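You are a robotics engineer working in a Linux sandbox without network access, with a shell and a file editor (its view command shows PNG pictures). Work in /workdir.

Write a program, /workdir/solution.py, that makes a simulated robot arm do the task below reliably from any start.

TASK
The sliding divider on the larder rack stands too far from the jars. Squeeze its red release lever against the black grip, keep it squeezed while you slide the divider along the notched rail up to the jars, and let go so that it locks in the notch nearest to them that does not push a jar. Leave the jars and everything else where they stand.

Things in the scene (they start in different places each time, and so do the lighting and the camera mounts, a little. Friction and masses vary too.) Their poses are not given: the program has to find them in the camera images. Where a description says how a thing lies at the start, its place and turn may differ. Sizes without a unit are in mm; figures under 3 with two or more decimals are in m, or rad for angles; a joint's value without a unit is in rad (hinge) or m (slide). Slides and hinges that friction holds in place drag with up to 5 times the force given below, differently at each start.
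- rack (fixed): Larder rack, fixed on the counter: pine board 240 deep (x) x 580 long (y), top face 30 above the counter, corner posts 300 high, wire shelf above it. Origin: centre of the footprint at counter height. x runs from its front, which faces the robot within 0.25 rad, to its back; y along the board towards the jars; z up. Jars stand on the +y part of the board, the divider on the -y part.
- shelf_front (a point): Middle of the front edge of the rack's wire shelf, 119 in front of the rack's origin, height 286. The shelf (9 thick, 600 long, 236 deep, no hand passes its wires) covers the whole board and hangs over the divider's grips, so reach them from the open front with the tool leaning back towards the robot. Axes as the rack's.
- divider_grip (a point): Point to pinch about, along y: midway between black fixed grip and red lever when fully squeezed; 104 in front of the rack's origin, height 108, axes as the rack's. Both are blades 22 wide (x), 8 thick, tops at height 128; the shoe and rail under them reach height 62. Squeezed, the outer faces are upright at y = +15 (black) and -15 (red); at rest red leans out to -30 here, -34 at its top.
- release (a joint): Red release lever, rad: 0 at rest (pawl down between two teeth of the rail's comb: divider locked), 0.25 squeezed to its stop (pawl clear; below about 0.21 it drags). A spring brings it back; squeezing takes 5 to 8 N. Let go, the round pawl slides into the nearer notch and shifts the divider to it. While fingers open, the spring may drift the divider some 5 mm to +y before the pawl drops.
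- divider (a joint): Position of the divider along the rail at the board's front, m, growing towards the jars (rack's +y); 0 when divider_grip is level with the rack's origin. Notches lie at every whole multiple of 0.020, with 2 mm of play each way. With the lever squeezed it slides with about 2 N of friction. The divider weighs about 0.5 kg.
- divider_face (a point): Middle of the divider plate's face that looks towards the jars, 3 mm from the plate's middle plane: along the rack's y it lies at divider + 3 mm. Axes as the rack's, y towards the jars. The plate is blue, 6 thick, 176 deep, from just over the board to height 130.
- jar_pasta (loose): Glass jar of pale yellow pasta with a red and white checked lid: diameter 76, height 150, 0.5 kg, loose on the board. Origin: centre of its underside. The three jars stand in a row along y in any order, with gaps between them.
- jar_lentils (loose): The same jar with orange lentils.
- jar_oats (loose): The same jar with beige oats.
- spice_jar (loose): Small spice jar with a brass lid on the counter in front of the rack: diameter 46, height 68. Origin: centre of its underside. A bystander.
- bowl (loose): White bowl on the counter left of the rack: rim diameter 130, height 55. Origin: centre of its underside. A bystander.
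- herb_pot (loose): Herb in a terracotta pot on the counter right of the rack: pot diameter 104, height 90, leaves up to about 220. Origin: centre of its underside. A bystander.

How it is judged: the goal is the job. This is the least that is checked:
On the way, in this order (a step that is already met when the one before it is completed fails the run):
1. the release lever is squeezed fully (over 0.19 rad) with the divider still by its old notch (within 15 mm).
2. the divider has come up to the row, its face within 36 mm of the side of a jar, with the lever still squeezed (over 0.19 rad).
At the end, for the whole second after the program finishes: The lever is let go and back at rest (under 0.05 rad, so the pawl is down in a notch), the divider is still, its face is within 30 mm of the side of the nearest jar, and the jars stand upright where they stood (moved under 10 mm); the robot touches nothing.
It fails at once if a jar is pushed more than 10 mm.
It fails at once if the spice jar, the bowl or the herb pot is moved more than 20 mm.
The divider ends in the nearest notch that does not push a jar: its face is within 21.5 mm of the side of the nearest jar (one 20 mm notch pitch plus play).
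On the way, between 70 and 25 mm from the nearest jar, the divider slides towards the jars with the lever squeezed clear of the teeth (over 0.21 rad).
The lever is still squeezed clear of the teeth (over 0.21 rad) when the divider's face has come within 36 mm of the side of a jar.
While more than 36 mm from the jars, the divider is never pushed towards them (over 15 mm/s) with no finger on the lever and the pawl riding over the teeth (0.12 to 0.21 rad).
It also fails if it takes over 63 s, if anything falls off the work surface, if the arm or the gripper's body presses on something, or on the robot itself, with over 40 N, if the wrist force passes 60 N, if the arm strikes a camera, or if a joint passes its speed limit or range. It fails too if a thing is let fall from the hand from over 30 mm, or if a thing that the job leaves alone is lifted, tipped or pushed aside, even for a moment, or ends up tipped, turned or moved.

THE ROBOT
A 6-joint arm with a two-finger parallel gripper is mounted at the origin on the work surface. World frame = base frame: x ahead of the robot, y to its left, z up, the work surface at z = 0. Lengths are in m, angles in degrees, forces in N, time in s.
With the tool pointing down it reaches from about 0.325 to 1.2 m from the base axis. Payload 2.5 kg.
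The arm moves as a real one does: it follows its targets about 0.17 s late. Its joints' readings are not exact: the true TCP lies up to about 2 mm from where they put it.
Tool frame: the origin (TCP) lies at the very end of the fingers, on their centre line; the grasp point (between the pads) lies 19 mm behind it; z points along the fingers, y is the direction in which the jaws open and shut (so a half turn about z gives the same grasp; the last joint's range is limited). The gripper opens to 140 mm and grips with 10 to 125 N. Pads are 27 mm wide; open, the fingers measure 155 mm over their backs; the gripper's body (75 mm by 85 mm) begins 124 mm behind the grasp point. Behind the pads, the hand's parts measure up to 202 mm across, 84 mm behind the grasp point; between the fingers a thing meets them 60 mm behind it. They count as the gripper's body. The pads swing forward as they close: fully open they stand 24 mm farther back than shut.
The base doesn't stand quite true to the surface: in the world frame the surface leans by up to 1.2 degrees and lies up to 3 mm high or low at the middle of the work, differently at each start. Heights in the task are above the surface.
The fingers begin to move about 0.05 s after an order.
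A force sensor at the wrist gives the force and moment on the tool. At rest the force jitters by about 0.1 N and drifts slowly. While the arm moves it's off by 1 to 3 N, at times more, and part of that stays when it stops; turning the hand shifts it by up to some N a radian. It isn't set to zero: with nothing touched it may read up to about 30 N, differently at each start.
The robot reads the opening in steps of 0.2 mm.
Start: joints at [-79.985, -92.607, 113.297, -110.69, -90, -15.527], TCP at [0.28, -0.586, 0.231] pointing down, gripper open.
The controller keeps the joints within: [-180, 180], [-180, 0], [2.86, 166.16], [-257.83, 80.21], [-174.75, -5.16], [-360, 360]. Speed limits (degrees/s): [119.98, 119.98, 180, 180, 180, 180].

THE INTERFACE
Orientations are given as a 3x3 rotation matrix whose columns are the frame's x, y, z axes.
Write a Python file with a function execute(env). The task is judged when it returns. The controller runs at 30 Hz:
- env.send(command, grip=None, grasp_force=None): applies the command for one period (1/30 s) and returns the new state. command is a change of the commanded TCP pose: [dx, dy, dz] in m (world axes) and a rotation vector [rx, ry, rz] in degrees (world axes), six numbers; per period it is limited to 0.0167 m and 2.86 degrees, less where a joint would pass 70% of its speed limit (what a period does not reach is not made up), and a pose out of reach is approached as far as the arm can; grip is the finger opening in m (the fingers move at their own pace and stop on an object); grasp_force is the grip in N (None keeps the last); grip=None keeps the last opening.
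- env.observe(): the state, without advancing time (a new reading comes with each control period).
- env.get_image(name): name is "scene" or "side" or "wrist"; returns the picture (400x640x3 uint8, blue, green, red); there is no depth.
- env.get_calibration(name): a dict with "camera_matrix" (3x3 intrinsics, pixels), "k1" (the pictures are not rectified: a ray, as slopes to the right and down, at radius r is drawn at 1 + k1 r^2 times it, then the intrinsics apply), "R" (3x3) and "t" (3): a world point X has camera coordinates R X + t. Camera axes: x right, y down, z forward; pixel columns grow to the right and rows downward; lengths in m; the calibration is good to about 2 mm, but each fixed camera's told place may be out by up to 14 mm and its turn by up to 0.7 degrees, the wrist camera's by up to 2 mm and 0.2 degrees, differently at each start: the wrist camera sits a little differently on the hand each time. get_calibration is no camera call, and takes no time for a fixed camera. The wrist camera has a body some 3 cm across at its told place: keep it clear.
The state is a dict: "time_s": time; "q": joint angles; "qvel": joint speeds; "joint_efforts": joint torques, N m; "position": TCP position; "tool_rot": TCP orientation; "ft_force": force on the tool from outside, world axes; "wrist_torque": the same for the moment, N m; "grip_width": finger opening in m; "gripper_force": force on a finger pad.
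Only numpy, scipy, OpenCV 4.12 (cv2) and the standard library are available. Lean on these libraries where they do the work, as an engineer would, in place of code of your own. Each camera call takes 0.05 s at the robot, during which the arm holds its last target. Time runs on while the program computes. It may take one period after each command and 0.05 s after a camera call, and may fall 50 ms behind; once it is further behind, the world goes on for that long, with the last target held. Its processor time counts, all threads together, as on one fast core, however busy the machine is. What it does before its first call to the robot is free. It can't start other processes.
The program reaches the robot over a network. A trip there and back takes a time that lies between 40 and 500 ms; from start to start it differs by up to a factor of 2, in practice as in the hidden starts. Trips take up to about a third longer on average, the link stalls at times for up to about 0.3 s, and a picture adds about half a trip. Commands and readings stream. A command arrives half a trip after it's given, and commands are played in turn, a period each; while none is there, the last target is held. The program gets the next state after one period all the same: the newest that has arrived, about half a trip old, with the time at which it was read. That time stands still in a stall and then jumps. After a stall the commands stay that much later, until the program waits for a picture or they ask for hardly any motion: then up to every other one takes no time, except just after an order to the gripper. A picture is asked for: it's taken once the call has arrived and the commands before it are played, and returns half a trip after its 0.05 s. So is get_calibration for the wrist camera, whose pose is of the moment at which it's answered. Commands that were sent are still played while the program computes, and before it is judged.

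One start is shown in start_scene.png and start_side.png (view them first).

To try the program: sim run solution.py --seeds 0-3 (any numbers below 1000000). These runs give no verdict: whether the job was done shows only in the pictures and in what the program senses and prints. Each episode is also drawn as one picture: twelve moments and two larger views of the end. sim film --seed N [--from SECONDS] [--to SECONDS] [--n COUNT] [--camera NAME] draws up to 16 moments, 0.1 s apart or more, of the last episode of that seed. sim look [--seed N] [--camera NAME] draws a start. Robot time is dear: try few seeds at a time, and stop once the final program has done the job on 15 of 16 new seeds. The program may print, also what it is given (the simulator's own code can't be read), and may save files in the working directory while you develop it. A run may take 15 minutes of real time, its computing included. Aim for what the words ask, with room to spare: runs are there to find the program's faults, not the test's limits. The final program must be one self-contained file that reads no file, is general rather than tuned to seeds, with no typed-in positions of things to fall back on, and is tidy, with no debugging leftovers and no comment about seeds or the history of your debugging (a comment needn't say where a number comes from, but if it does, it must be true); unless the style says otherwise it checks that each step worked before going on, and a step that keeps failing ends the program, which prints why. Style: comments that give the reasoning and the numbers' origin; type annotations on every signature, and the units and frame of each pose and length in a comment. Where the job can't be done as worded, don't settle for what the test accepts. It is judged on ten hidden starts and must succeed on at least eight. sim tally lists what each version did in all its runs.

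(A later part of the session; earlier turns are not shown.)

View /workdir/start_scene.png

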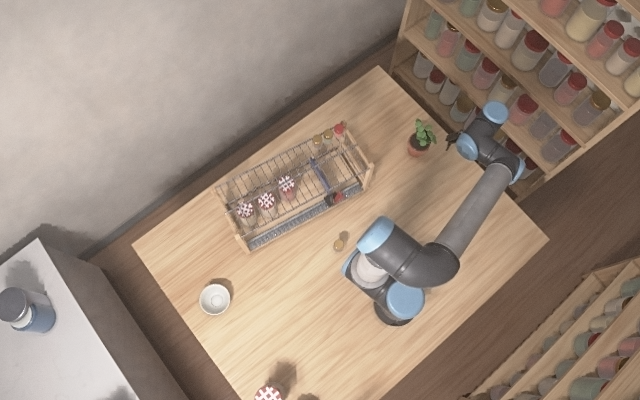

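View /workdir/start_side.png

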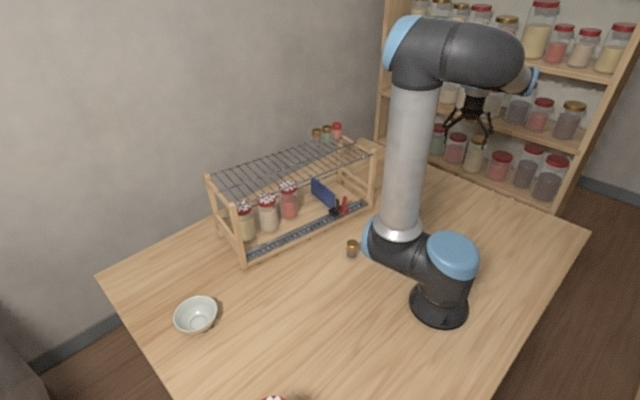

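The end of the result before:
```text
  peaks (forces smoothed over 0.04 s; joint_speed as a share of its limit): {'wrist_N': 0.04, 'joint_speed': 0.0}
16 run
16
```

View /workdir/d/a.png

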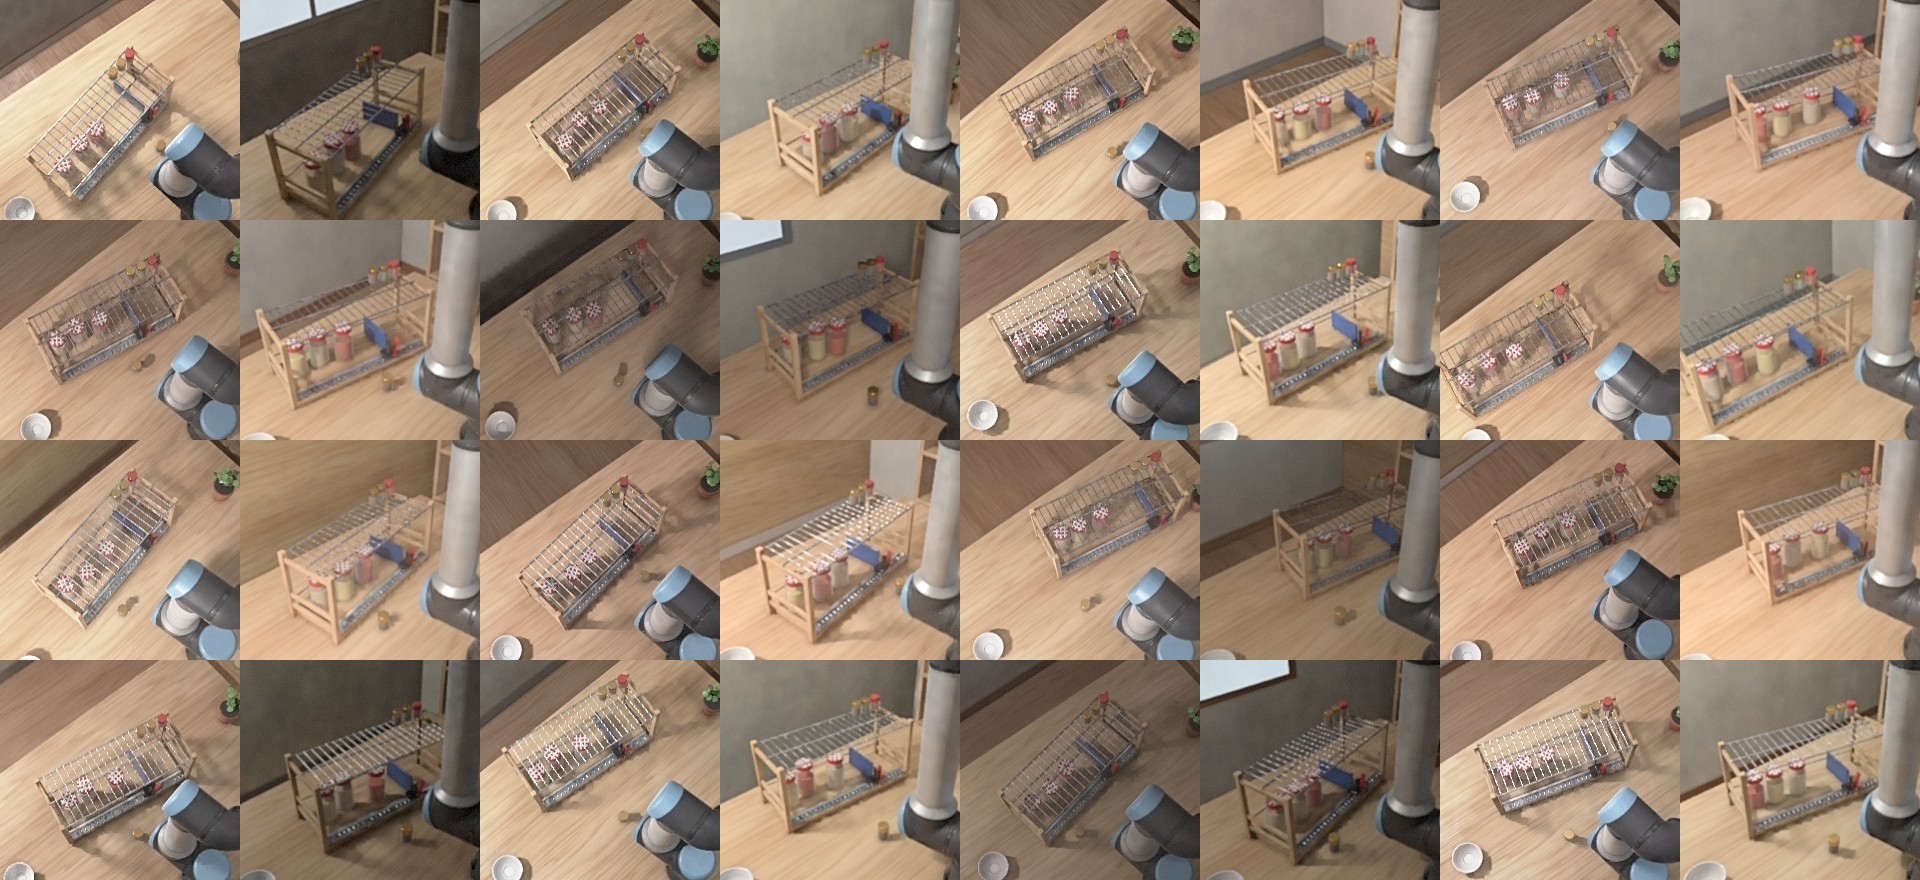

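```bash
cd /workdir; cat > t2.py <<'E'
import numpy as np, cv2, pickle,glob,time
from scipy.spatial.transform import Rotation as Rot
from scipy.optimize import least_squares
np.set_printoptions(precision=4,suppress=True,linewidth=150)
def proj(c,X):
    P=X@c['R'].T+c['t'];s=P[...,:2]/P[...,2:];s=s*(1+c['k1']*(s**2).sum(-1,keepdims=True));K=c['camera_matrix'];return s*K[0,0]+K[:2,2]
def ray(c,uv):
    p=cv2.undistortPoints(np.array([[uv]],float),c['camera_matrix'],np.array([c['k1'],0,0,0]))[0,0]
    d=c['R'].T@[*p,1];return -c['R'].T@c['t'],d/np.linalg.norm(d)
o=pickle.load(open('d/s1.pkl','rb'));C=[x[0] for x in o[2:8]]
org={4:(260,145,0,0),2:(420,145,960,0),1:(400,150,960,780),-1:(220,95,0,780)}
def px(i,u,v):
    x,y,a,b=org[i];return (639-(x+(u-a+.5)/6-.5),399-(y+(v-b+.5)/6-.5))
def tri(obs):
    A=0;b=0
    for i,u,v in obs:
        c,d=ray(C[abs(i)],px(i,u,v));M=np.eye(3)-np.outer(d,d);A=A+M;b=b+M@c
    return np.linalg.solve(A,b)
Y=Rot.from_euler('z',14,degrees=True).as_matrix()
for n,ob in dict(levertop=[(4,567,210),(2,1695,205),(1,1520,1220)],blacktop=[(4,390,205),(2,1510,205),(1,1372,1218)],pivot=[(4,505,555),(2,1435,562),(1,1345,1462)],rod=[(4,458,70),(1,1380,1078)],shoe=[(4,280,315),(2,1155,315),(1,1130,1252)],railend=[(2,1840,403),(1,1685,1322)],tooth=[(4,213,505),(2,1110,500),(1,1088,1408)]).items(): print(n,Y.T@tri(ob))
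E
python3 t2.py
```

```text
levertop [ 0.4447 -0.2024  0.1293]
blacktop [ 0.4455 -0.1754  0.129 ]
pivot [ 0.4347 -0.1972  0.0476]
rod [ 0.4806 -0.1874  0.1257]
shoe [ 0.4806 -0.1553  0.0613]
railend [ 0.4696 -0.285   0.0492]
tooth [ 0.448  -0.1432  0.0463]
```

```bash
cd /workdir; cat > vis.py <<'E'
import cv2
import numpy as np
from scipy import ndimage
from scipy.optimize import least_squares
from scipy.spatial.transform import Rotation

class Failure(Exception):
    pass

class View:
    def __init__(self, calibration, image):
        self.K = np.asarray(calibration["camera_matrix"], float)
        self.k1 = float(calibration["k1"])
        self.R = np.asarray(calibration["R"], float)
        self.t = np.asarray(calibration["t"], float)
        self.centre = -self.R.T @ self.t
        b, g, r = cv2.split(np.log(cv2.GaussianBlur(image.astype(np.float32), (0, 0), 0.7) + 8.0))
        self.red, self.cool, self.blue = r - g, b - r, b - g
        self.image=image
    def project(self, points):
        local = points @ self.R.T + self.t
        slope = local[..., :2] / local[..., 2:]
        slope = slope * (1.0 + self.k1 * (slope ** 2).sum(-1, keepdims=True))
        return slope @ self.K[:2, :2].T + self.K[:2, 2]
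    def sample(self, channel, points):
        return read(channel, self.project(points))

def read(channel, pixels):
    return ndimage.map_coordinates(channel, [pixels[..., 1], pixels[..., 0]], order=1, mode="nearest")

def grid(xs, ys, zs):
    return np.stack(np.meshgrid(xs, ys, zs, indexing="ij"), -1).squeeze()

def find_rail(view, frame, reach, turns, cell):
    """frame 4x4: search centre"""
    half = int((reach + 0.33) / cell)
    axis = np.arange(-half, half + 1) * cell
    plan = view.sample(view.cool, grid(axis, axis, 0.04) @ frame[:3,:3].T + frame[:3,3])
    best = (-np.inf, None)
    side, length, end = round(0.035 / cell), round(0.56 / cell), round(0.3/cell)
    for turn in turns:
        warp = cv2.getRotationMatrix2D((half, half), -np.degrees(turn), 1.0)
        turned = cv2.warpAffine(plan, warp, plan.shape, borderMode=cv2.BORDER_REPLICATE)
        band = cv2.blur(turned, (round(0.02/cell)|1, round(0.028 / cell) | 1))
        contrast = band - np.maximum(np.roll(band, side, 0), np.roll(band, -side, 0))
        score = cv2.blur(np.clip(contrast, -0.1, 0.3), (length | 1, 1))
        pose = frame @ make_pose([0, 0, 0], [0, 0, turn])
        inner = slice(half - int(reach / cell), half + int(reach / cell) + 1)
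        score = score[inner, inner]
        i, j = np.unravel_index(score.argmax(), score.shape)
        if score[i, j] > best[0]:
            best = (score[i, j], pose @ make_pose([axis[inner][i] + 0.1, axis[inner][j], 0], [0, 0, 0]))
    return best

def make_pose(position, rotvec):
    pose = np.eye(4)
    pose[:3, :3] = Rotation.from_rotvec(rotvec).as_matrix()
    pose[:3, 3] = position
    return pose
E
cat > t3.py <<'E'
from vis import *
import pickle,glob,time
T=[]
for f in sorted(glob.glob('d/f/*')):
    o=pickle.load(open(f,'rb'));v=View(*o[0]);t=time.process_time()
    s,P=find_rail(v,make_pose([.6,0,0],[0,0,0]),.45,np.radians(np.arange(-45,46,2)),.007)
    yaw=np.degrees(np.arctan2(P[1,0],P[0,0]));print(round(s,3),P[:2,3].round(3),round(yaw),round(np.degrees(np.arctan2(P[1,3],P[0,3]))),round((P[:3,3]@P[:3,0]),3),round(time.process_time()-t,2))
    im=o[0][1].copy();cv2.polylines(im,[v.project(np.array([[-.12,-.29,.03],[-.12,.29,.03],[.12,.29,.03],[.12,-.29,.03]])@P[:3,:3].T+P[:3,3]).round().astype(np.int32)],True,(0,255,0));T.append(im[90:310,190:430])
cv2.imwrite('d/a.png',np.vstack([np.hstack(T[i:i+4]) for i in range(0,16,4)]))
E
python3 t3.py
```

View /workdir/d/a.png

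```text
0.17 [0.547 0.146] 13 15 0.566 0.04
0.145 [ 0.575 -0.015] 3 -2 0.573 0.04
0.16 [ 0.621 -0.012] -13 -1 0.608 0.04
0.155 [ 0.603 -0.051] -15 -5 0.596 0.04
0.142 [0.613 0.055] -11 5 0.591 0.04
0.14 [0.662 0.081] -3 7 0.657 0.04
0.159 [0.66  0.016] -5 1 0.656 0.04
0.167 [0.584 0.201] -9 19 0.546 0.04
0.135 [0.621 0.017] 9 2 0.616 0.04
0.128 [0.598 0.071] 9 7 0.602 0.04
0.168 [ 0.657 -0.059] -9 -5 0.658 0.04
0.184 [ 0.588 -0.091] -13 -9 0.594 0.04
0.102 [0.573 0.04 ] -9 4 0.56 0.04
0.171 [ 0.699 -0.012] -7 -1 0.696 0.04
0.111 [0.604 0.065] 11 6 0.605 0.04
0.142 [0.627 0.015] -13 1 0.608 0.04
```

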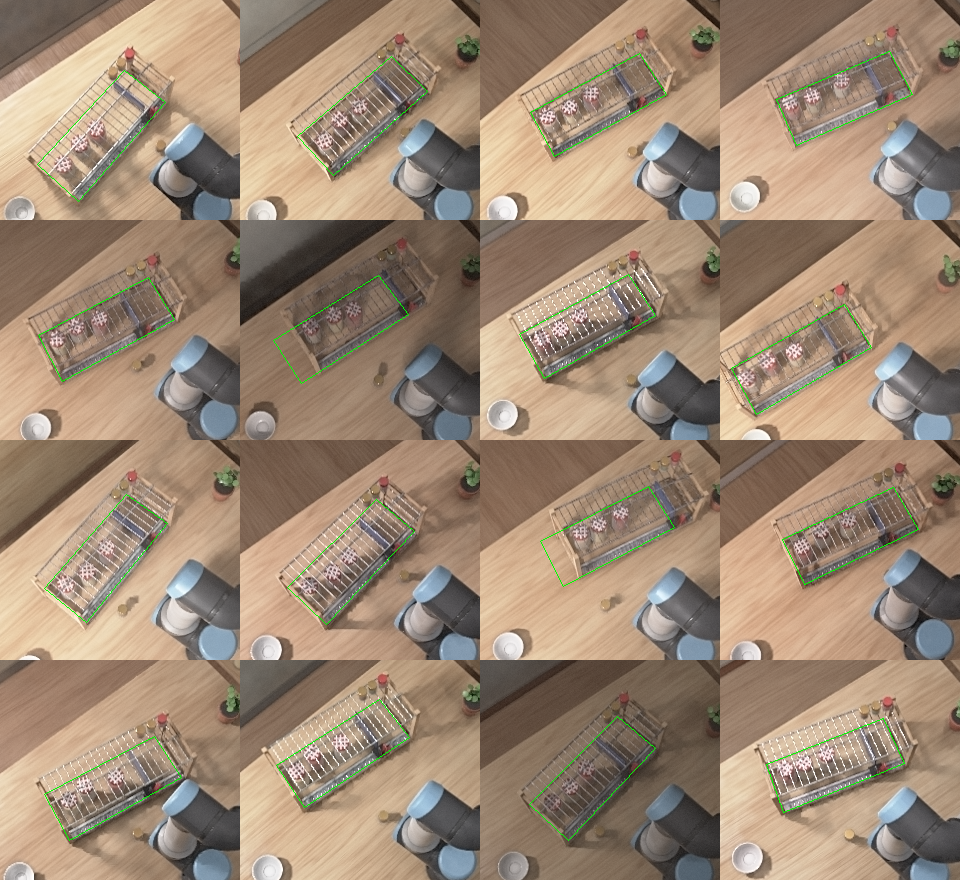

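```bash
cd /workdir; sed -i 's/np.clip(contrast, -0.1, 0.3)/np.clip(contrast, 0.0, 0.2)/' vis.py; python3 t3.py | awk 'NR==6||NR==11'; cat > t4.py <<'E'
from vis import *
import pickle,glob,time
np.set_printoptions(precision=4,suppress=True,linewidth=150)
G=dict(bx=-.080,bz=.048,fx=-.120,fz=.032,wx=-.119,wz=.286,rz=.128,lr=.035,lz=.163)
def feats(p,G,view,base):
    T=base@make_pose([p[0],0,p[1]],p[2:5]);d,jx,jy=p[5:8]
    cam=(view.centre-T[:3,3])@T[:3,:3];ys=np.linspace(-.26,.26,53);F={}
    def line(x,y,z,out): P=np.stack(np.broadcast_arrays(x,y,z),-1);return P,out
    F['back']=(*line(G['bx'],ys,G['bz'],[0,1,0]),view.cool,1)
    F['front']=(*line(G['fx'],ys,G['fz'],[0,-1,0]),view.cool,1)
    F['wire']=(*line(G['wx'],ys,G['wz'],[0,1,0]),view.cool,0)
    F['rod']=(*line(np.linspace(-.06,.10,30),d,G['rz'],[1,0,0]),view.blue,0)
    a=np.arctan2(cam[1]-jy,cam[0]-jx)+np.linspace(-1.4,1.4,30)
    F['lid']=(*line(jx+G['lr']*np.cos(a),jy+G['lr']*np.sin(a),G['lz'],np.c_[-np.sin(a),np.cos(a),0*a]),view.red,1)
    return {k:(view.project(P@T[:3,:3].T+T[:3,3]),view.project((P+1e-3*np.array(t))@T[:3,:3].T+T[:3,3]),c,e) for k,(P,t,c,e) in F.items()}
def measure(px,px2,ch,edge,rng):
    t=px2-px;t/=np.linalg.norm(t,axis=1,keepdims=True);n=np.c_[t[:,1],-t[:,0]]
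    off=np.arange(-rng-8,rng+8.01,.25)
    prof=read(ch,px[:,None,None]+off[None,:,None,None]*n[:,None,None]+np.array([-1.5,0,1.5])[None,None,:,None]*t[:,None,None]).mean(2)
    if edge: r=ndimage.gaussian_filter1d(prof,4,axis=1,order=1)*4*2.5
    else: r=-ndimage.gaussian_filter1d(prof,10,axis=1,order=2)*100*2
    r=r[:,32:-32];k=r.argmax(1);ok=(r.max(1)>.08)&(k>0)&(k<r.shape[1]-1)&(px>4).all(1)&(px<[635,395]).all(1)
    return px+off[32:-32][k][:,None]*n,n,ok,r.max(1)
if __name__=='__main__':
  o=pickle.load(open('d/s1.pkl','rb'));V=[View(x[0],x[1]) for x in o[2:8]]
  Y=make_pose([0,0,0],[0,0,np.radians(14)]);base=Y@make_pose([.549,0,0],[0,0,0])
  p=np.array([0,0,0,0,0,-.187,0.0,.04]);keys=['bx','bz','fx','fz','lr','lz']
  for rng in (8,5,3,2,2):
    M=[{k:measure(*f,rng) for k,f in feats(p,G,v,base).items()} for v in V]
    def res(x):
        g=dict(G,**dict(zip(keys,x[8:])))
        return np.concatenate([((f[0]-m[k][0])*m[k][1]).sum(1)[m[k][2]] for v,m in zip(V,M) for k,f in feats(x[:8],g,v,base).items()]+[[x[3]*100]])
    s=least_squares(res,np.r_[p,[G[k] for k in keys]],loss='cauchy',f_scale=rng/5,x_scale=.01);p=s.x[:8];G.update(zip(keys,s.x[8:]));print(s.x,np.median(abs(s.fun)))
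  I=[]
  for v,m in zip(V,M):
    im=cv2.resize(v.image,None,fx=1.5,fy=1.5)
    for k,f in feats(p,G,v,base).items():
        r=((f[0]-m[k][0])*m[k][1]).sum(1)[m[k][2]];print(k,len(r),np.median(r).round(2),np.median(m[k][3][m[k][2]]).round(2),end=' | ')
        for a,ok in zip(f[0],m[k][2]): cv2.circle(im,tuple(((a+.5)*1.5).astype(int)),1,(0,255,0) if ok else (255,0,255),-1)
    I.append(cv2.rotate(im,cv2.ROTATE_180));print()
  cv2.imwrite('d/a.png',np.vstack([np.hstack(I[i:i+2]) for i in (0,2,4)]))
E
python3 t4.py 2>&1 | grep -v -i warn
```

View /workdir/d/a.png

```text
0.146 [ 0.657 -0.024] -3 -2 0.657 0.06
0.159 [ 0.636 -0.157] -11 -14 0.654 0.06
  return _methods._mean(a, axis=axis, dtype=dtype,
  ret = ret.dtype.type(ret / rcount)
  ret = ret.dtype.type(ret / rcount)
[ 0.0058 -0.0052  0.0006  0.0042 -0.015  -0.1884  0.0186  0.0472 -0.0745  0.0461 -0.1177  0.0363  0.0509  0.1667] 0.3942063842971417
[ 0.003  -0.0051 -0.0002  0.009  -0.0164 -0.1883  0.0155  0.0411 -0.0723  0.0464 -0.1152  0.0362  0.0484  0.1679] 0.38533576886757437
[ 0.0021 -0.0043 -0.0003  0.0081 -0.0168 -0.1877  0.0166  0.041  -0.0715  0.0458 -0.1141  0.0353  0.0483  0.1665] 0.31903028282317236
[ 0.0007 -0.0028  0.001   0.0079 -0.0162 -0.1867  0.0177  0.041  -0.0703  0.0447 -0.1127  0.0338  0.0482  0.1654] 0.2755419357695118
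[-0.0018 -0.0026 -0.0011  0.0135 -0.0174 -0.1867  0.0195  0.0412 -0.0679  0.0439 -0.1104  0.0331  0.0487  0.1652] 0.27549518992212635
back 45 -0.02 0.21 | front 53 0.2 0.19 | wire 3 -0.1 0.13 | rod 27 -0.43 0.11 | lid 13 0.04 0.15 | 
back 45 -0.0 0.19 | front 53 -0.22 0.22 | wire 2 0.26 0.12 | rod 30 0.51 0.18 | lid 11 -0.48 0.24 | 
back 45 0.57 0.19 | front 53 -0.47 0.21 | wire 0 nan nan | rod 20 -0.11 0.17 | lid 12 -0.19 0.43 | 
back 38 0.05 0.19 | front 53 -0.0 0.19 | wire 0 nan nan | rod 30 -0.06 0.17 | lid 0 nan nan | 
back 33 -0.3 0.17 | front 45 0.27 0.21 | wire 0 nan nan | rod 19 1.42 0.16 | lid 3 -0.71 0.38 | 
back 33 -0.3 0.17 | front 45 0.5 0.21 | wire 0 nan nan | rod 0 nan nan | lid 8 0.2 0.28 |
```

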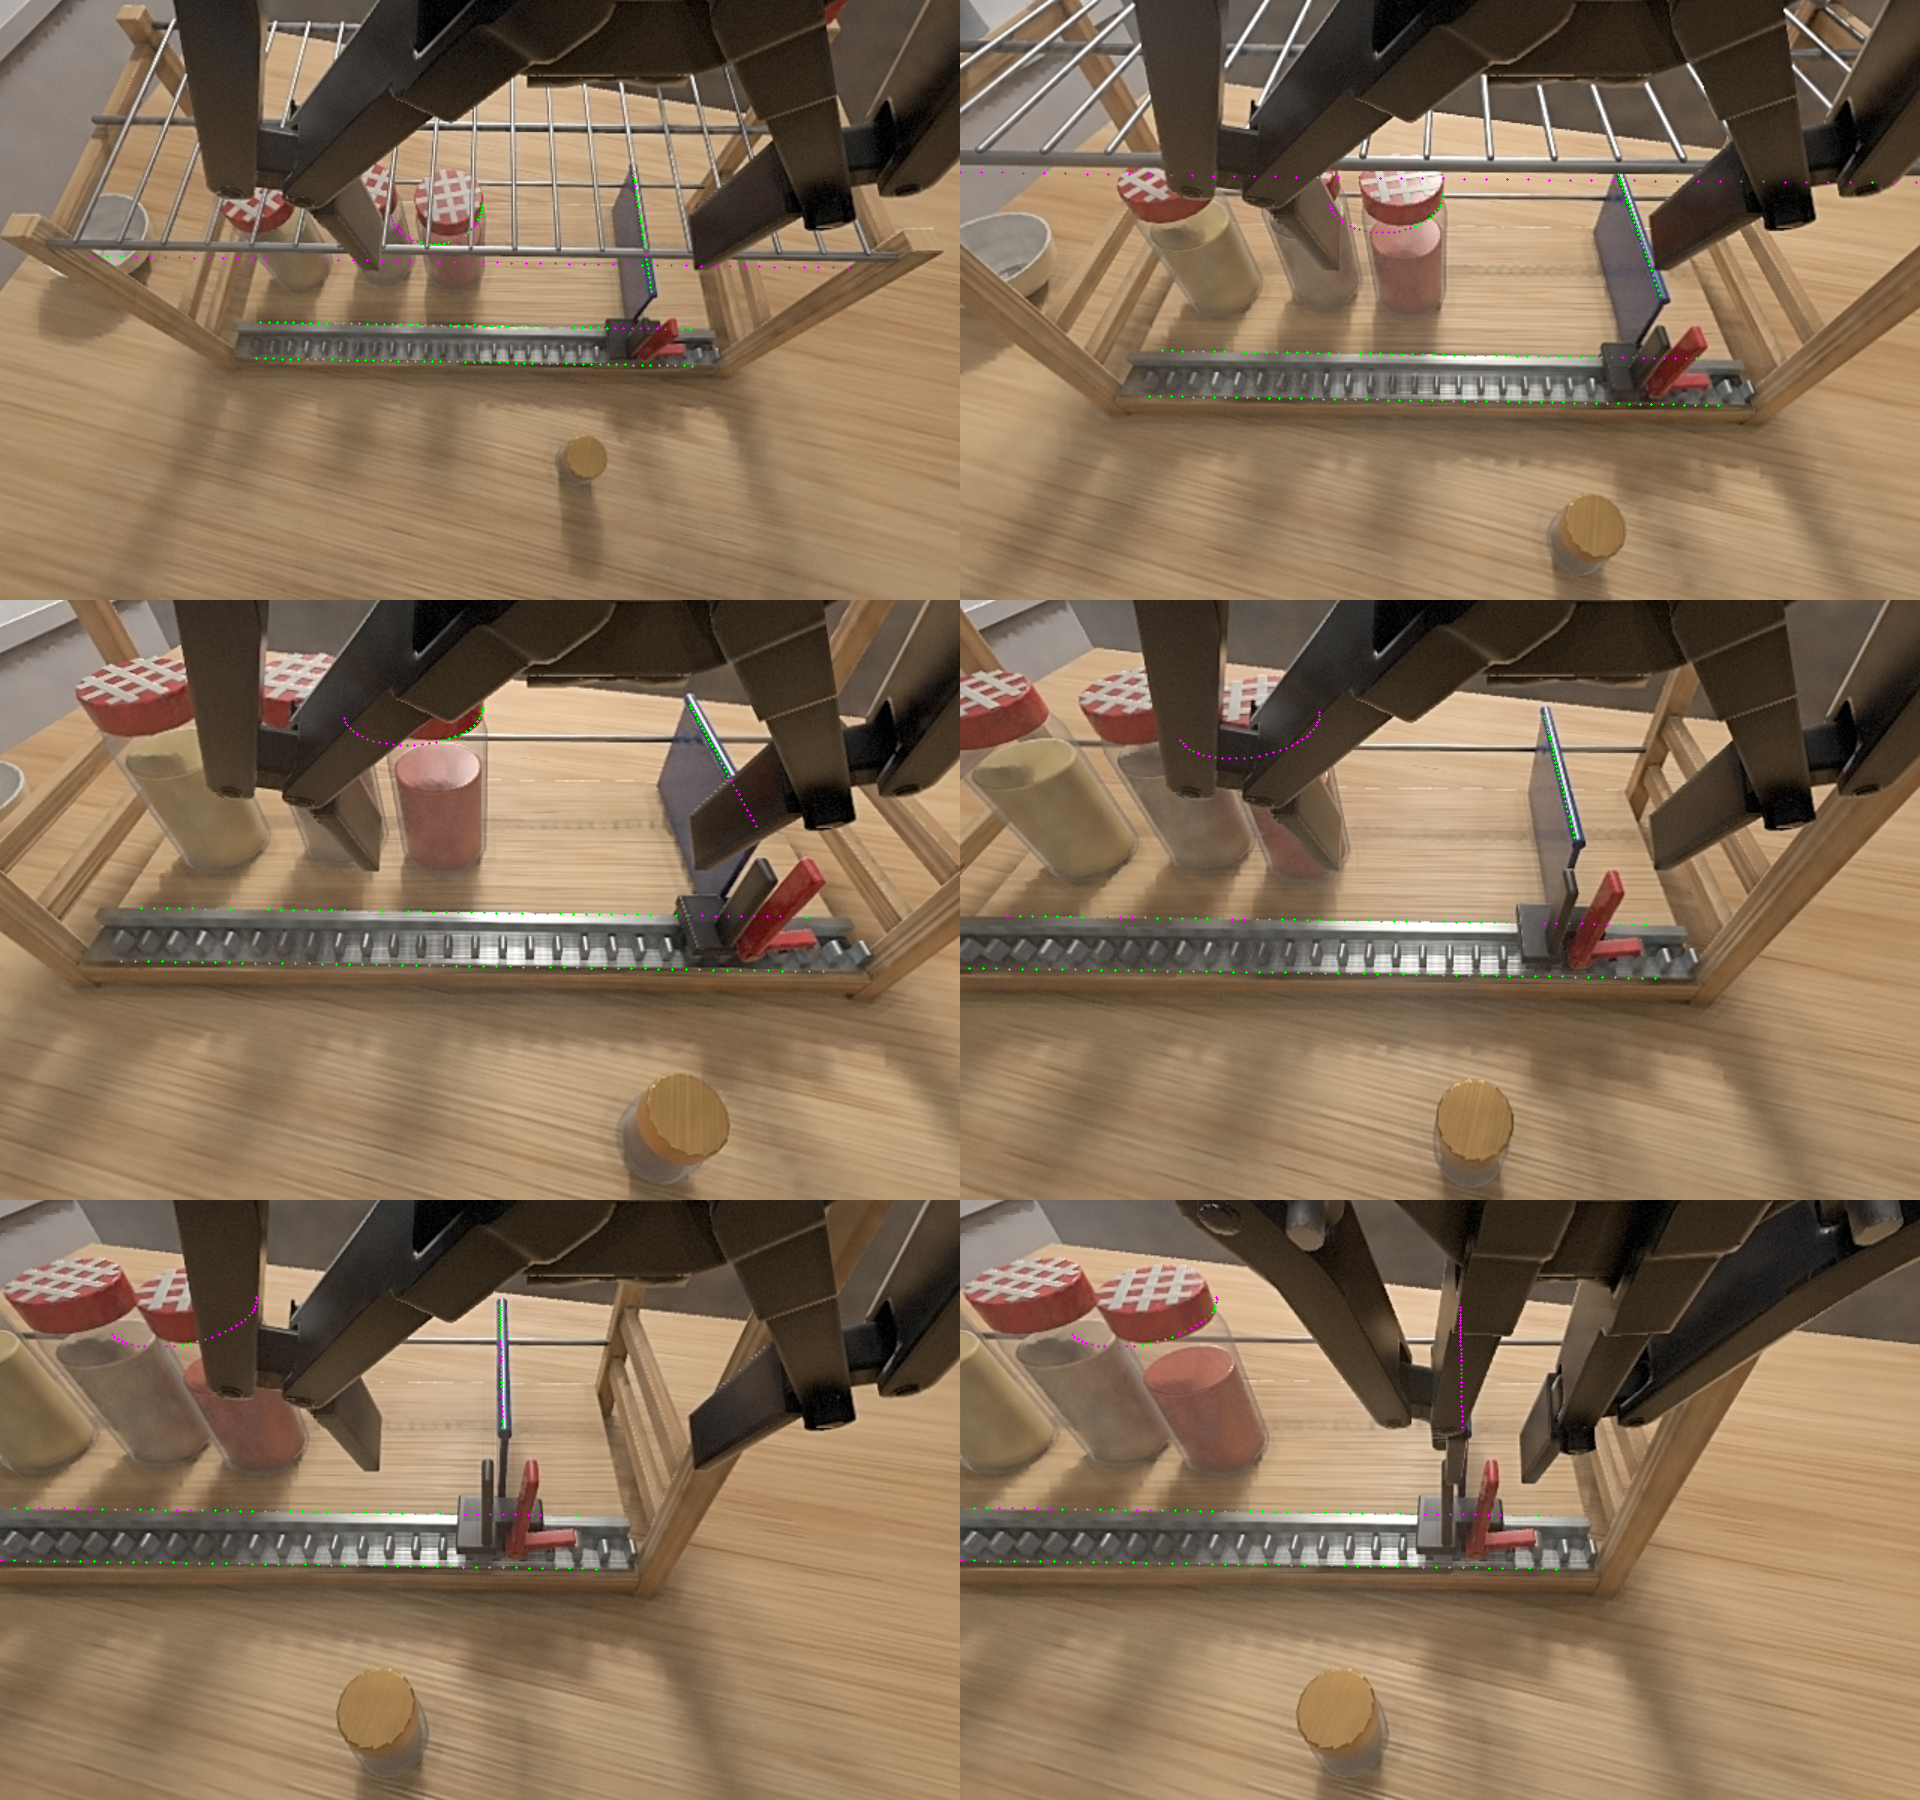

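```bash
cd /workdir; cat > solution.py <<'E'
"""Slide the larder rack's divider up to the jars and lock it in the nearest free notch.

1. The overhead camera finds the rack's rail to a few centimetres.
2. The wrist camera looks from above the shelf, then straight at the nearest jar and straight
   along the divider's plate; a model of the rack is fitted to the edges in these pictures.
3. The hand squeezes the lever, slides the divider a whole number of notches and lets go.
4. The wrist camera checks where the divider has locked.

Lengths are in m, angles in rad and forces in N unless a name says otherwise. A pose is a 4x4
matrix that takes points of its frame to the world. The "rack frame" has the axes and the x and z
origin of the task's rack; its y origin is only roughly the rack's, as only differences in y count.
"""
from __future__ import annotations

from dataclasses import dataclass, replace
from typing import Any, Callable, NamedTuple

import cv2
import numpy as np
from scipy import ndimage
from scipy.optimize import least_squares
from scipy.spatial.transform import Rotation

Array = np.ndarray

# From the task, in the rack frame.
GRIP_X, GRIP_Z = -0.104, 0.108
PITCH = 0.020
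FACE_OFFSET = 0.003
JAR_RADIUS = 0.038
SQUEEZED_WIDTH = 0.030

# Measured by triangulation in wrist pictures, in the rack frame.
RAIL_BACK = (-0.076, 0.046)
RAIL_FRONT = (-0.119, 0.034)
WIRE = (-0.1145, 0.286, 0.004)
BEAD = (0.128, 0.004)
LID = (0.163, 0.035)

# The arm (UR10e Denavit-Hartenberg table; it reproduces the start pose given in the task).
DH_D = (0.1807, 0.0, 0.0, 0.17415, 0.11985, 0.11655 + 0.2431)
DH_A = (0.0, -0.6127, -0.57155, 0.0, 0.0, 0.0)
DH_ALPHA = np.radians([90.0, 0.0, 0.0, 90.0, -90.0, 0.0])
RATE = 30.0
PAD_DEPTH = 0.019
LEAN = np.radians(27.0)


class Failure(Exception):
    """A step did not work; the message says why."""


def make_pose(position: Any, rotvec: Any = (0.0, 0.0, 0.0)) -> Array:
    pose = np.eye(4)
    pose[:3, :3] = Rotation.from_rotvec(rotvec).as_matrix()
    pose[:3, 3] = position
    return pose


def transform(pose: Array, points: Array) -> Array:
    return points @ pose[:3, :3].T + pose[:3, 3]


def points(x: Any, y: Any, z: Any) -> Array:
    return np.stack(np.broadcast_arrays(x, y, z), -1).astype(float)


def unit(vectors: Array) -> Array:
    return vectors / np.linalg.norm(vectors, axis=-1, keepdims=True)


class View:
    def __init__(self, env: Any, camera: str) -> None:
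        image = env.get_image(camera)
        calibration = env.get_calibration(camera)
        self.matrix = np.asarray(calibration["camera_matrix"], float)
        self.k1 = float(calibration["k1"])
        self.from_world = np.eye(4)
        self.from_world[:3, :3], self.from_world[:3, 3] = calibration["R"], calibration["t"]
        self.centre = np.linalg.inv(self.from_world)[:3, 3]
        b, g, r = cv2.split(cv2.log(cv2.GaussianBlur(image.astype(np.float32), (0, 0), 0.7) + 8.0))
        self.colour = {"red": r - g, "steel": b - r, "blue": b - g}

    def project(self, frame: Array, local: Array) -> Array:
        seen = transform(self.from_world @ frame, local)
        slope = seen[..., :2] / seen[..., 2:]
        slope = slope * (1.0 + self.k1 * (slope ** 2).sum(-1, keepdims=True))
        return slope @ self.matrix[:2, :2].T + self.matrix[:2, 2]

    def read(self, colour: str, pixels: Array) -> Array:
        return ndimage.map_coordinates(self.colour[colour], [pixels[..., 1], pixels[..., 0]], order=1, mode="nearest")

    def sample(self, colour: str, frame: Array, local: Array) -> Array:
        return self.read(colour, self.project(frame, local))

    def eye(self, frame: Array) -> Array:
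        return (self.centre - frame[:3, 3]) @ frame[:3, :3]


@dataclass(frozen=True)
class Scene:
    rack: Array
    divider: float = 0.0
    jar_x: float = 0.0
    jar_y: float = 0.0

    @property
    def gap(self) -> float:
        return self.jar_y - JAR_RADIUS - self.divider - FACE_OFFSET


def find_rail(view: View, guess: Array, reach: float, turns: Array, cell: float) -> Array:
    half = int((reach + 0.33) / cell)
    axis = np.arange(-half, half + 1) * cell
    plan = view.sample("steel", guess, points(axis[:, None], axis, 0.04))
    inner = slice(half - int(reach / cell), half + int(reach / cell) + 1)
    beside = round(0.038 / cell)
    best, rack = -np.inf, guess
    for turn in turns:
        warp = cv2.getRotationMatrix2D((half, half), -np.degrees(turn), 1.0)
        turned = cv2.warpAffine(plan, warp, plan.shape, borderMode=cv2.BORDER_REPLICATE)
        band = cv2.blur(turned, (round(0.02 / cell) | 1, round(0.028 / cell) | 1))
        contrast = band - np.maximum(np.roll(band, beside, 0), np.roll(band, -beside, 0))
        score = cv2.blur(np.tanh(np.maximum(contrast, 0.0) / 0.25), (round(0.56 / cell) | 1, 1))[inner, inner]
        i, j = np.unravel_index(score.argmax(), score.shape)
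        if score[i, j] > best:
            best = score[i, j]
            rack = guess @ make_pose([0, 0, 0], [0, 0, turn]) @ make_pose([axis[inner][i] + 0.098, axis[inner][j], 0])
    print("rail", best)
    if best < 0.2:
        raise Failure("the rack's rail is not to be seen")
    return rack


def find_divider(view: View, rack: Array) -> float:
    ys = np.arange(-0.29, 0.29, 0.001)
    blue = np.median(view.sample("blue", rack, points(np.linspace(-0.06, 0.09, 30)[:, None], ys, BEAD[0])), 0)
    blue = ndimage.uniform_filter1d(blue, 7)
    print("div", blue.max() - np.median(blue))
    if blue.max() - np.median(blue) < 0.15:
        raise Failure("the divider's plate is not to be seen")
    return float(ys[blue.argmax()])


def find_nearest_jar(view: View, rack: Array, divider: float) -> tuple[float, float]:
    cell = 0.003
    xs, ys = np.arange(-0.04, 0.08, cell), np.arange(divider + 0.035, 0.28, cell)
    centres = points(xs[:, None], ys, LID[0] + 0.008)[:, :, None]
    eye = view.eye(rack) - centres
    angle = np.arctan2(eye[..., 1], eye[..., 0]) + np.linspace(-1.2, 1.2, 13)
    radial = points(np.cos(angle), np.sin(angle), 0.0)
    band = view.sample("red", rack, centres + LID[1] * radial)
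    outside = view.sample("red", rack, centres + (LID[1] + 0.005) * radial - [0, 0, 0.014])
    score = np.clip(band - outside, 0.0, 0.4).mean(-1)
    jars = []
    for _ in range(3):
        i, j = np.unravel_index(score.argmax(), score.shape)
        print("jar", xs[i], ys[j], score[i, j])
        if score[i, j] < 0.1:
            raise Failure("fewer than three jars are to be seen")
        jars.append((float(xs[i]), float(ys[j])))
        score[:, np.abs(ys - ys[j]) < 0.068] = 0.0
    return min(jars, key=lambda jar: jar[1])


def outline(part: str, scene: Scene, eye: Array) -> tuple[Array, Array, str]:
    along = np.linspace(-0.26, 0.26, 40)
    if part == "rail":
        edge = np.vstack([points(RAIL_BACK[0], along, RAIL_BACK[1]), points(RAIL_FRONT[0], along, RAIL_FRONT[1])])
        return edge, np.repeat([[0.0, 1.0, 0.0], [0.0, -1.0, 0.0]], len(along), 0), "steel"
    if part == "lid":
        angle = np.arctan2(eye[1] - scene.jar_y, eye[0] - scene.jar_x) + np.linspace(-1.45, 1.45, 40)
        edge = points(scene.jar_x + LID[1] * np.cos(angle), scene.jar_y + LID[1] * np.sin(angle), LID[0])
        return edge, points(-np.sin(angle), np.cos(angle), 0.0), "red"
    if part == "wire":
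        axis, radius, colour = points(WIRE[0], along, WIRE[1]), WIRE[2], "steel"
    else:
        axis, radius, colour = points(np.linspace(-0.06, 0.095, 30), scene.divider, BEAD[0]), BEAD[1], "blue"
    direction = unit(axis[1] - axis[0])
    tangent = np.repeat([direction, -direction], len(axis), 0)
    axis = np.vstack([axis, axis])
    return axis + radius * unit(np.cross(axis - eye, tangent)), tangent, colour


class Edges(NamedTuple):
    view: View
    part: str
    found: Array
    pixels: Array
    normals: Array

    def misses(self, scene: Scene) -> Array:
        edge = outline(self.part, scene, self.view.eye(scene.rack))[0][self.found]
        return ((self.view.project(scene.rack, edge) - self.pixels) * self.normals).sum(1)


def find_edges(view: View, part: str, scene: Scene, reach: float) -> Edges:
    edge, tangent, colour = outline(part, scene, view.eye(scene.rack))
    pixels = view.project(scene.rack, edge)
    along = unit(view.project(scene.rack, edge + 0.001 * tangent) - pixels)
    inward = np.c_[along[:, 1], -along[:, 0]]
    step, margin = 0.2, 20
    offsets = np.arange(-round(reach / step) - margin, round(reach / step) + margin + 1) * step
    across = pixels[:, None] + offsets[:, None] * inward[:, None]
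    profile = np.mean([view.read(colour, across + shift * along[:, None]) for shift in (-1.0, 0.0, 1.0)], 0)
    rise = ndimage.gaussian_filter1d(profile, 0.8 / step, axis=1, order=1)[:, margin:-margin] / step
    peak = rise.argmax(1)
    height, width = view.colour[colour].shape
    found = ((rise.max(1) > 0.03) & (peak > 0) & (peak < rise.shape[1] - 1)
             & (pixels > 5).all(1) & (pixels < [width - 5, height - 5]).all(1))
    hits = pixels + offsets[peak + margin, None] * inward
    return Edges(view, part, found, hits[found], inward[found])


SPREAD = np.array([0.03, 0.004, 0.012, 0.012, 0.05, 0.02, 0.02, 0.02])


def fit(scene: Scene, sights: list[tuple[View, str]], free: list[int], reaches: tuple[float, ...]) -> Scene:
    def moved(scaled: Array) -> Scene:
        d = np.zeros(len(SPREAD))
        d[free] = scaled * SPREAD[free]
        return Scene(scene.rack @ make_pose([d[0], 0.0, d[1]], d[2:5]),
                     scene.divider + d[5], scene.jar_x + d[6], scene.jar_y + d[7])

    def residuals(scaled: Array) -> Array:
        trial = moved(scaled)
        return np.concatenate([e.misses(trial) for e in edges] + [scaled])

    scaled = np.zeros(len(free))
    for reach in reaches:
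        edges = [find_edges(view, part, moved(scaled), reach) for view, part in sights]
        scaled = least_squares(residuals, scaled, loss="soft_l1", f_scale=reach / 5, max_nfev=8).x
    result = moved(scaled)
    print("fit", [(e.part, int((np.abs(e.misses(result)) < 1).sum())) for e in edges])
    return result


def forward(joints: Array) -> Array:
    pose = make_pose([0, 0, 0], [0, 0, np.pi])
    for q, d, a, alpha in zip(joints, DH_D, DH_A, DH_ALPHA):
        pose = pose @ make_pose([0, 0, d], [0, 0, q]) @ make_pose([a, 0, 0], [alpha, 0, 0])
    return pose @ make_pose([0, 0, 0], [0, 0, -np.pi / 2])


def inverse(pose: Array) -> Array:
    tool = pose[:3, 2]
    wrist = pose[:3, 3] - DH_D[5] * tool
    radius = np.hypot(wrist[0], wrist[1])
    if radius < DH_D[3] + 0.025:
        raise Failure("the rack stands too near the robot's base")
    q1 = np.arctan2(wrist[1], wrist[0]) - np.arcsin(DH_D[3] / radius)
    out, left = np.array([np.cos(q1), np.sin(q1), 0.0]), np.array([-np.sin(q1), np.cos(q1), 0.0])
    link = unit(np.cross(tool, left))
    x, z = (wrist - DH_D[4] * link) @ out, wrist[2] - DH_D[4] * link[2] - DH_D[0]
    upper, fore = -DH_A[1], -DH_A[2]
    q3 = np.arccos((x * x + z * z - upper ** 2 - fore ** 2) / (2 * upper * fore))
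    q2 = -np.arctan2(z, x) - np.arctan2(fore * np.sin(q3), upper + fore * np.cos(q3))
    q4 = -np.arctan2(link[2], link @ out) - np.pi / 2 - q2 - q3
    joints = np.array([q1, q2, q3, q4, -np.arccos(left @ tool), 0.0])
    spin = forward(joints)[:3, :3].T @ pose[:3, :3]
    joints[5] = np.arctan2(spin[1, 0], spin[0, 0]) % (2 * np.pi)
    return joints


def hand_pose(rack: Array, x: float, y: float, z: float) -> Array:
    return rack @ make_pose([x, y, z], [0.0, np.pi - LEAN, 0.0])


def ease(u: float) -> float:
    return u ** 3 * (10.0 - 15.0 * u + 6.0 * u * u)


class Arm:
    def __init__(self, env: Any) -> None:
        self.env = env
        self.state = env.observe()
        self.target = make_pose(self.state["position"])
        self.target[:3, :3] = self.state["tool_rot"]

    def command(self, pose: Array, grip: float | None = None) -> None:
        turn = Rotation.from_matrix(pose[:3, :3] @ self.target[:3, :3].T).as_rotvec(degrees=True)
        self.state = self.env.send(np.r_[pose[:3, 3] - self.target[:3, 3], turn], grip=grip)
        self.target = pose

    def follow(self, path: Callable[[float], Array], duration: float) -> None:
        steps = int(np.ceil(duration * RATE))
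        for step in range(1, steps + 1):
            self.command(path(ease(step / steps)))

    def swing(self, goal: Array) -> None:
        start, end = inverse(self.target), inverse(goal)
        start[5] = np.radians(self.state["q"][5])
        self.follow(lambda u: forward(start + u * (end - start)), 3.5)

    def move(self, goal: Array, speed: float = 0.15) -> None:
        start = self.target
        shift = goal[:3, 3] - start[:3, 3]
        turn = Rotation.from_matrix(start[:3, :3].T @ goal[:3, :3]).as_rotvec()
        duration = max(np.linalg.norm(shift) / speed, np.linalg.norm(turn) / 0.4, 0.5)
        self.follow(lambda u: make_pose(u * shift) @ start @ make_pose([0, 0, 0], u * turn), duration)

    def settle(self) -> None:
        for _ in range(int(3.0 * RATE)):
            self.command(self.target)
            if (np.linalg.norm(self.state["position"] - self.target[:3, 3]) < 0.0003
                    and np.abs(self.state["qvel"]).max() < 0.5):
                return
        raise Failure("the arm did not reach its target")

    def look(self) -> View:
        self.settle()
        return View(self.env, "wrist")


def survey(arm: Arm) -> Scene:
    rack = find_rail(View(arm.env, "scene"), make_pose([0.6, 0.0, 0.0]), 0.45, np.radians(np.arange(-30, 31, 2)), 0.007)
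    arm.move(make_pose([0.0, 0.0, 0.19]) @ arm.target, 0.2)
    arm.swing(hand_pose(rack, -0.06, -0.02, 0.39))
    top = arm.look()
    rack = find_rail(top, rack @ make_pose([-0.098, 0, 0]), 0.12, np.radians(np.arange(-5, 5.1, 0.5)), 0.003)
    sights = [(top, "rail"), (top, "wire")]
    scene = fit(Scene(rack), sights, [0, 1, 2, 3, 4], (10, 5, 2.5))
    divider = find_divider(top, scene.rack)
    scene = Scene(scene.rack, divider, *find_nearest_jar(top, scene.rack, divider))
    print(scene)
    arm.move(hand_pose(scene.rack, -0.155, scene.jar_y - 0.012, 0.33))
    arm.move(hand_pose(scene.rack, -0.155, scene.jar_y - 0.012, 0.21))
    at_jar = arm.look()
    arm.move(hand_pose(scene.rack, -0.155, scene.divider - 0.024, 0.21))
    at_plate = arm.look()
    return scene


def execute(env: Any) -> None:
    try:
        survey(Arm(env))
    except Failure as failure:
        print(f"Stopped: {failure}")
E
cat > wrap.txt <<'E'

_execute=execute
def execute(env):
    import pickle,time
    class W:
        def __init__(s): s.im=[];s.cal=[];s.log=[]
        def observe(s): return env.observe()
        def send(s,c,grip=None,grasp_force=None):
            st=env.send(c,grip=grip,grasp_force=grasp_force);s.log.append((np.array(c),grip,st));return st
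        def get_image(s,n): i=env.get_image(n);s.im.append((n,i,len(s.log)));return i
        def get_calibration(s,n): c=env.get_calibration(n);s.cal.append(c);return c
    w=W()
    try: _execute(w)
    finally:
        f='d/r/%d.pkl'%(time.time()*1000);print(f);pickle.dump((w.im,w.cal,w.log),open(f,'wb'))
E
mkdir -p d/r; cat > t5.py <<'E'
from solution import *
import pickle,glob
np.set_printoptions(precision=3,suppress=True,linewidth=150)
class E:
    def __init__(s,c,i): s.c,s.i=c,i
    def get_image(s,n): return s.i
    def get_calibration(s,n): return s.c
def mk(c,i):
    v=View(E(c,i),'');v.image=i;return v
if __name__=='__main__':
  q0=np.radians([-79.985, -92.607, 113.297, -110.69, -90, -15.527]);P=forward(q0);print(P,np.degrees(inverse(P)))
  for f in sorted(glob.glob('d/f/*')):
    o=pickle.load(open(f,'rb'));rack=find_rail(mk(*o[0]),make_pose([0.6, 0.0, 0.0]), 0.45, np.radians(np.arange(-30, 31, 2)), 0.007)
    s=inverse(make_pose([0,0,.19])@P);s[5]=q0[5];e=inverse(hand_pose(rack,-.06,-.02,.39))
    Ps=[forward(s+(e-s)*u) for u in np.linspace(0,1,21)]
    print(rack[:2,3],np.degrees(e).round(),min(p[2,3] for p in Ps).round(3),np.degrees(max(Rotation.from_matrix(a[:3,:3].T@b[:3,:3]).magnitude() for a,b in zip(Ps,Ps[1:]))*20).round(),[np.degrees(inverse(hand_pose(rack,-.155,y,z)))[:3].round() for y,z in((0,.33),(-.2,.21))])
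  o=pickle.load(open('d/s1.pkl','rb'));top=mk(*o[2][:2])
  rack=find_rail(mk(*o[0][:2]),make_pose([0.6, 0.0, 0.0]), 0.45, np.radians(np.arange(-30, 31, 2)), 0.007)
  rack = find_rail(top, rack @ make_pose([-0.098, 0, 0]), 0.12, np.radians(np.arange(-5, 5.1, 0.5)), 0.003);print(rack)
  s=fit(Scene(rack), [(top, "rail"), (top, "wire")], [0, 1, 2, 3, 4], (10, 5, 2.5));print(s.rack)
  d=find_divider(top,s.rack);print(d,find_nearest_jar(top,s.rack,d))
E
python3 t5.py
```

```text
[[ 0.431 -0.902  0.     0.28 ]
 [-0.902 -0.431 -0.    -0.587]
 [ 0.    -0.    -1.     0.231]
 [ 0.     0.     0.     1.   ]] [ -79.985  -92.607  113.297 -110.69   -90.     344.473]
rail 0.5820615
[0.549 0.146] [ -18. -129.  128. -113.  -76.  151.] 0.39 112.0 [array([ -28., -145.,  137.]), array([ -57., -133.,  145.])]
rail 0.51244116
[ 0.573 -0.016] [ -38. -128.  127. -111.  -72.  142.] 0.39 118.0 [array([ -51., -143.,  136.]), array([ -70., -125.,  142.])]
rail 0.56848186
[ 0.621 -0.004] [ -23. -121.  126. -121.  -85.  170.] 0.39 138.0 [array([ -22., -133.,  136.]), array([ -62., -134.,  147.])]
rail 0.5564897
[ 0.603 -0.044] [ -29. -123.  127. -120.  -83.  167.] 0.39 138.0 [array([ -30., -136.,  137.]), array([ -69., -136.,  147.])]
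rail 0.5288263
[0.603 0.049] [ -15. -123.  127. -121.  -88.  177.] 0.39 140.0 [array([ -12., -133.,  136.]), array([ -59., -142.,  149.])]
rail 0.49620876
[ 0.654 -0.025] [ -28. -117.  124. -122.  -79.  159.] 0.39 128.0 [array([ -32., -130.,  135.]), array([ -59., -120.,  142.])]
rail 0.57069665
[0.657 0.008] [ -22. -117.  124. -123.  -83.  166.] 0.39 131.0 [array([ -24., -128.,  135.]), array([ -55., -124.,  144.])]
rail 0.5780892
[0.587 0.207] [   7. -118.  125. -123.  -97.  193.] 0.39 142.0 [array([  15., -125.,  133.]), array([ -32., -145.,  150.])]
rail 0.48434067
[0.618 0.017] [ -31. -121.  125. -115.  -73.  142.] 0.39 113.0 [array([ -42., -135.,  135.]), array([ -60., -116.,  139.])]
rail 0.47459736
[0.59  0.069] [ -25. -125.  127. -115.  -76.  150.] 0.39 117.0 [array([ -34., -140.,  137.]), array([ -60., -126.,  143.])]
rail 0.57196355
[ 0.637 -0.156] [ -42. -117.  123. -120.  -76.  151.] 0.39 131.0 [array([ -48., -130.,  134.]), array([ -71., -115.,  139.])]
rail 0.61617786
[ 0.583 -0.082] [ -37. -126.  128. -116.  -79.  157.] 0.39 134.0 [array([ -43., -140.,  137.]), array([ -77., -133.,  145.])]
rail 0.39977103
[0.57 0.04] [ -21. -128.  129. -117.  -84.  168.] 0.39 134.0 [array([ -22., -141.,  138.]), array([ -70., -145.,  148.])]
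rail 0.57638407
[ 0.697 -0.01 ] [ -22. -112.  121. -125.  -83.  165.] 0.39 131.0 [array([ -24., -123.,  133.]), array([ -52., -116.,  141.])]
rail 0.42251754
[0.604 0.058] [ -27. -123.  126. -115.  -74.  146.] 0.39 114.0 [array([ -36., -137.,  136.]), array([ -58., -121.,  141.])]
rail 0.5224106
[0.625 0.015] [ -18. -120.  126. -122.  -88.  176.] 0.39 141.0 [array([ -16., -130.,  135.]), array([ -58., -137.,  148.])]
rail 0.5820615
rail 0.7654207
[[ 0.97  -0.242  0.     0.543]
 [ 0.242  0.97   0.     0.132]
 [ 0.     0.     1.     0.   ]
 [ 0.     0.     0.     1.   ]]
fit [('rail', 69), ('wire', 48)]
[[ 0.974 -0.225  0.021  0.544]
 [ 0.225  0.974  0.006  0.132]
 [-0.022 -0.001  1.    -0.017]
 [ 0.     0.     0.     1.   ]]
div 0.23313087
jar 0.011000000000000044 0.23300000000000046 0.3048933
jar 0.005000000000000039 0.04700000000000029 0.20724384
jar 0.06200000000000009 0.14900000000000038 0.117664374
-0.1859999999999999 (0.005000000000000039, 0.04700000000000029)
```

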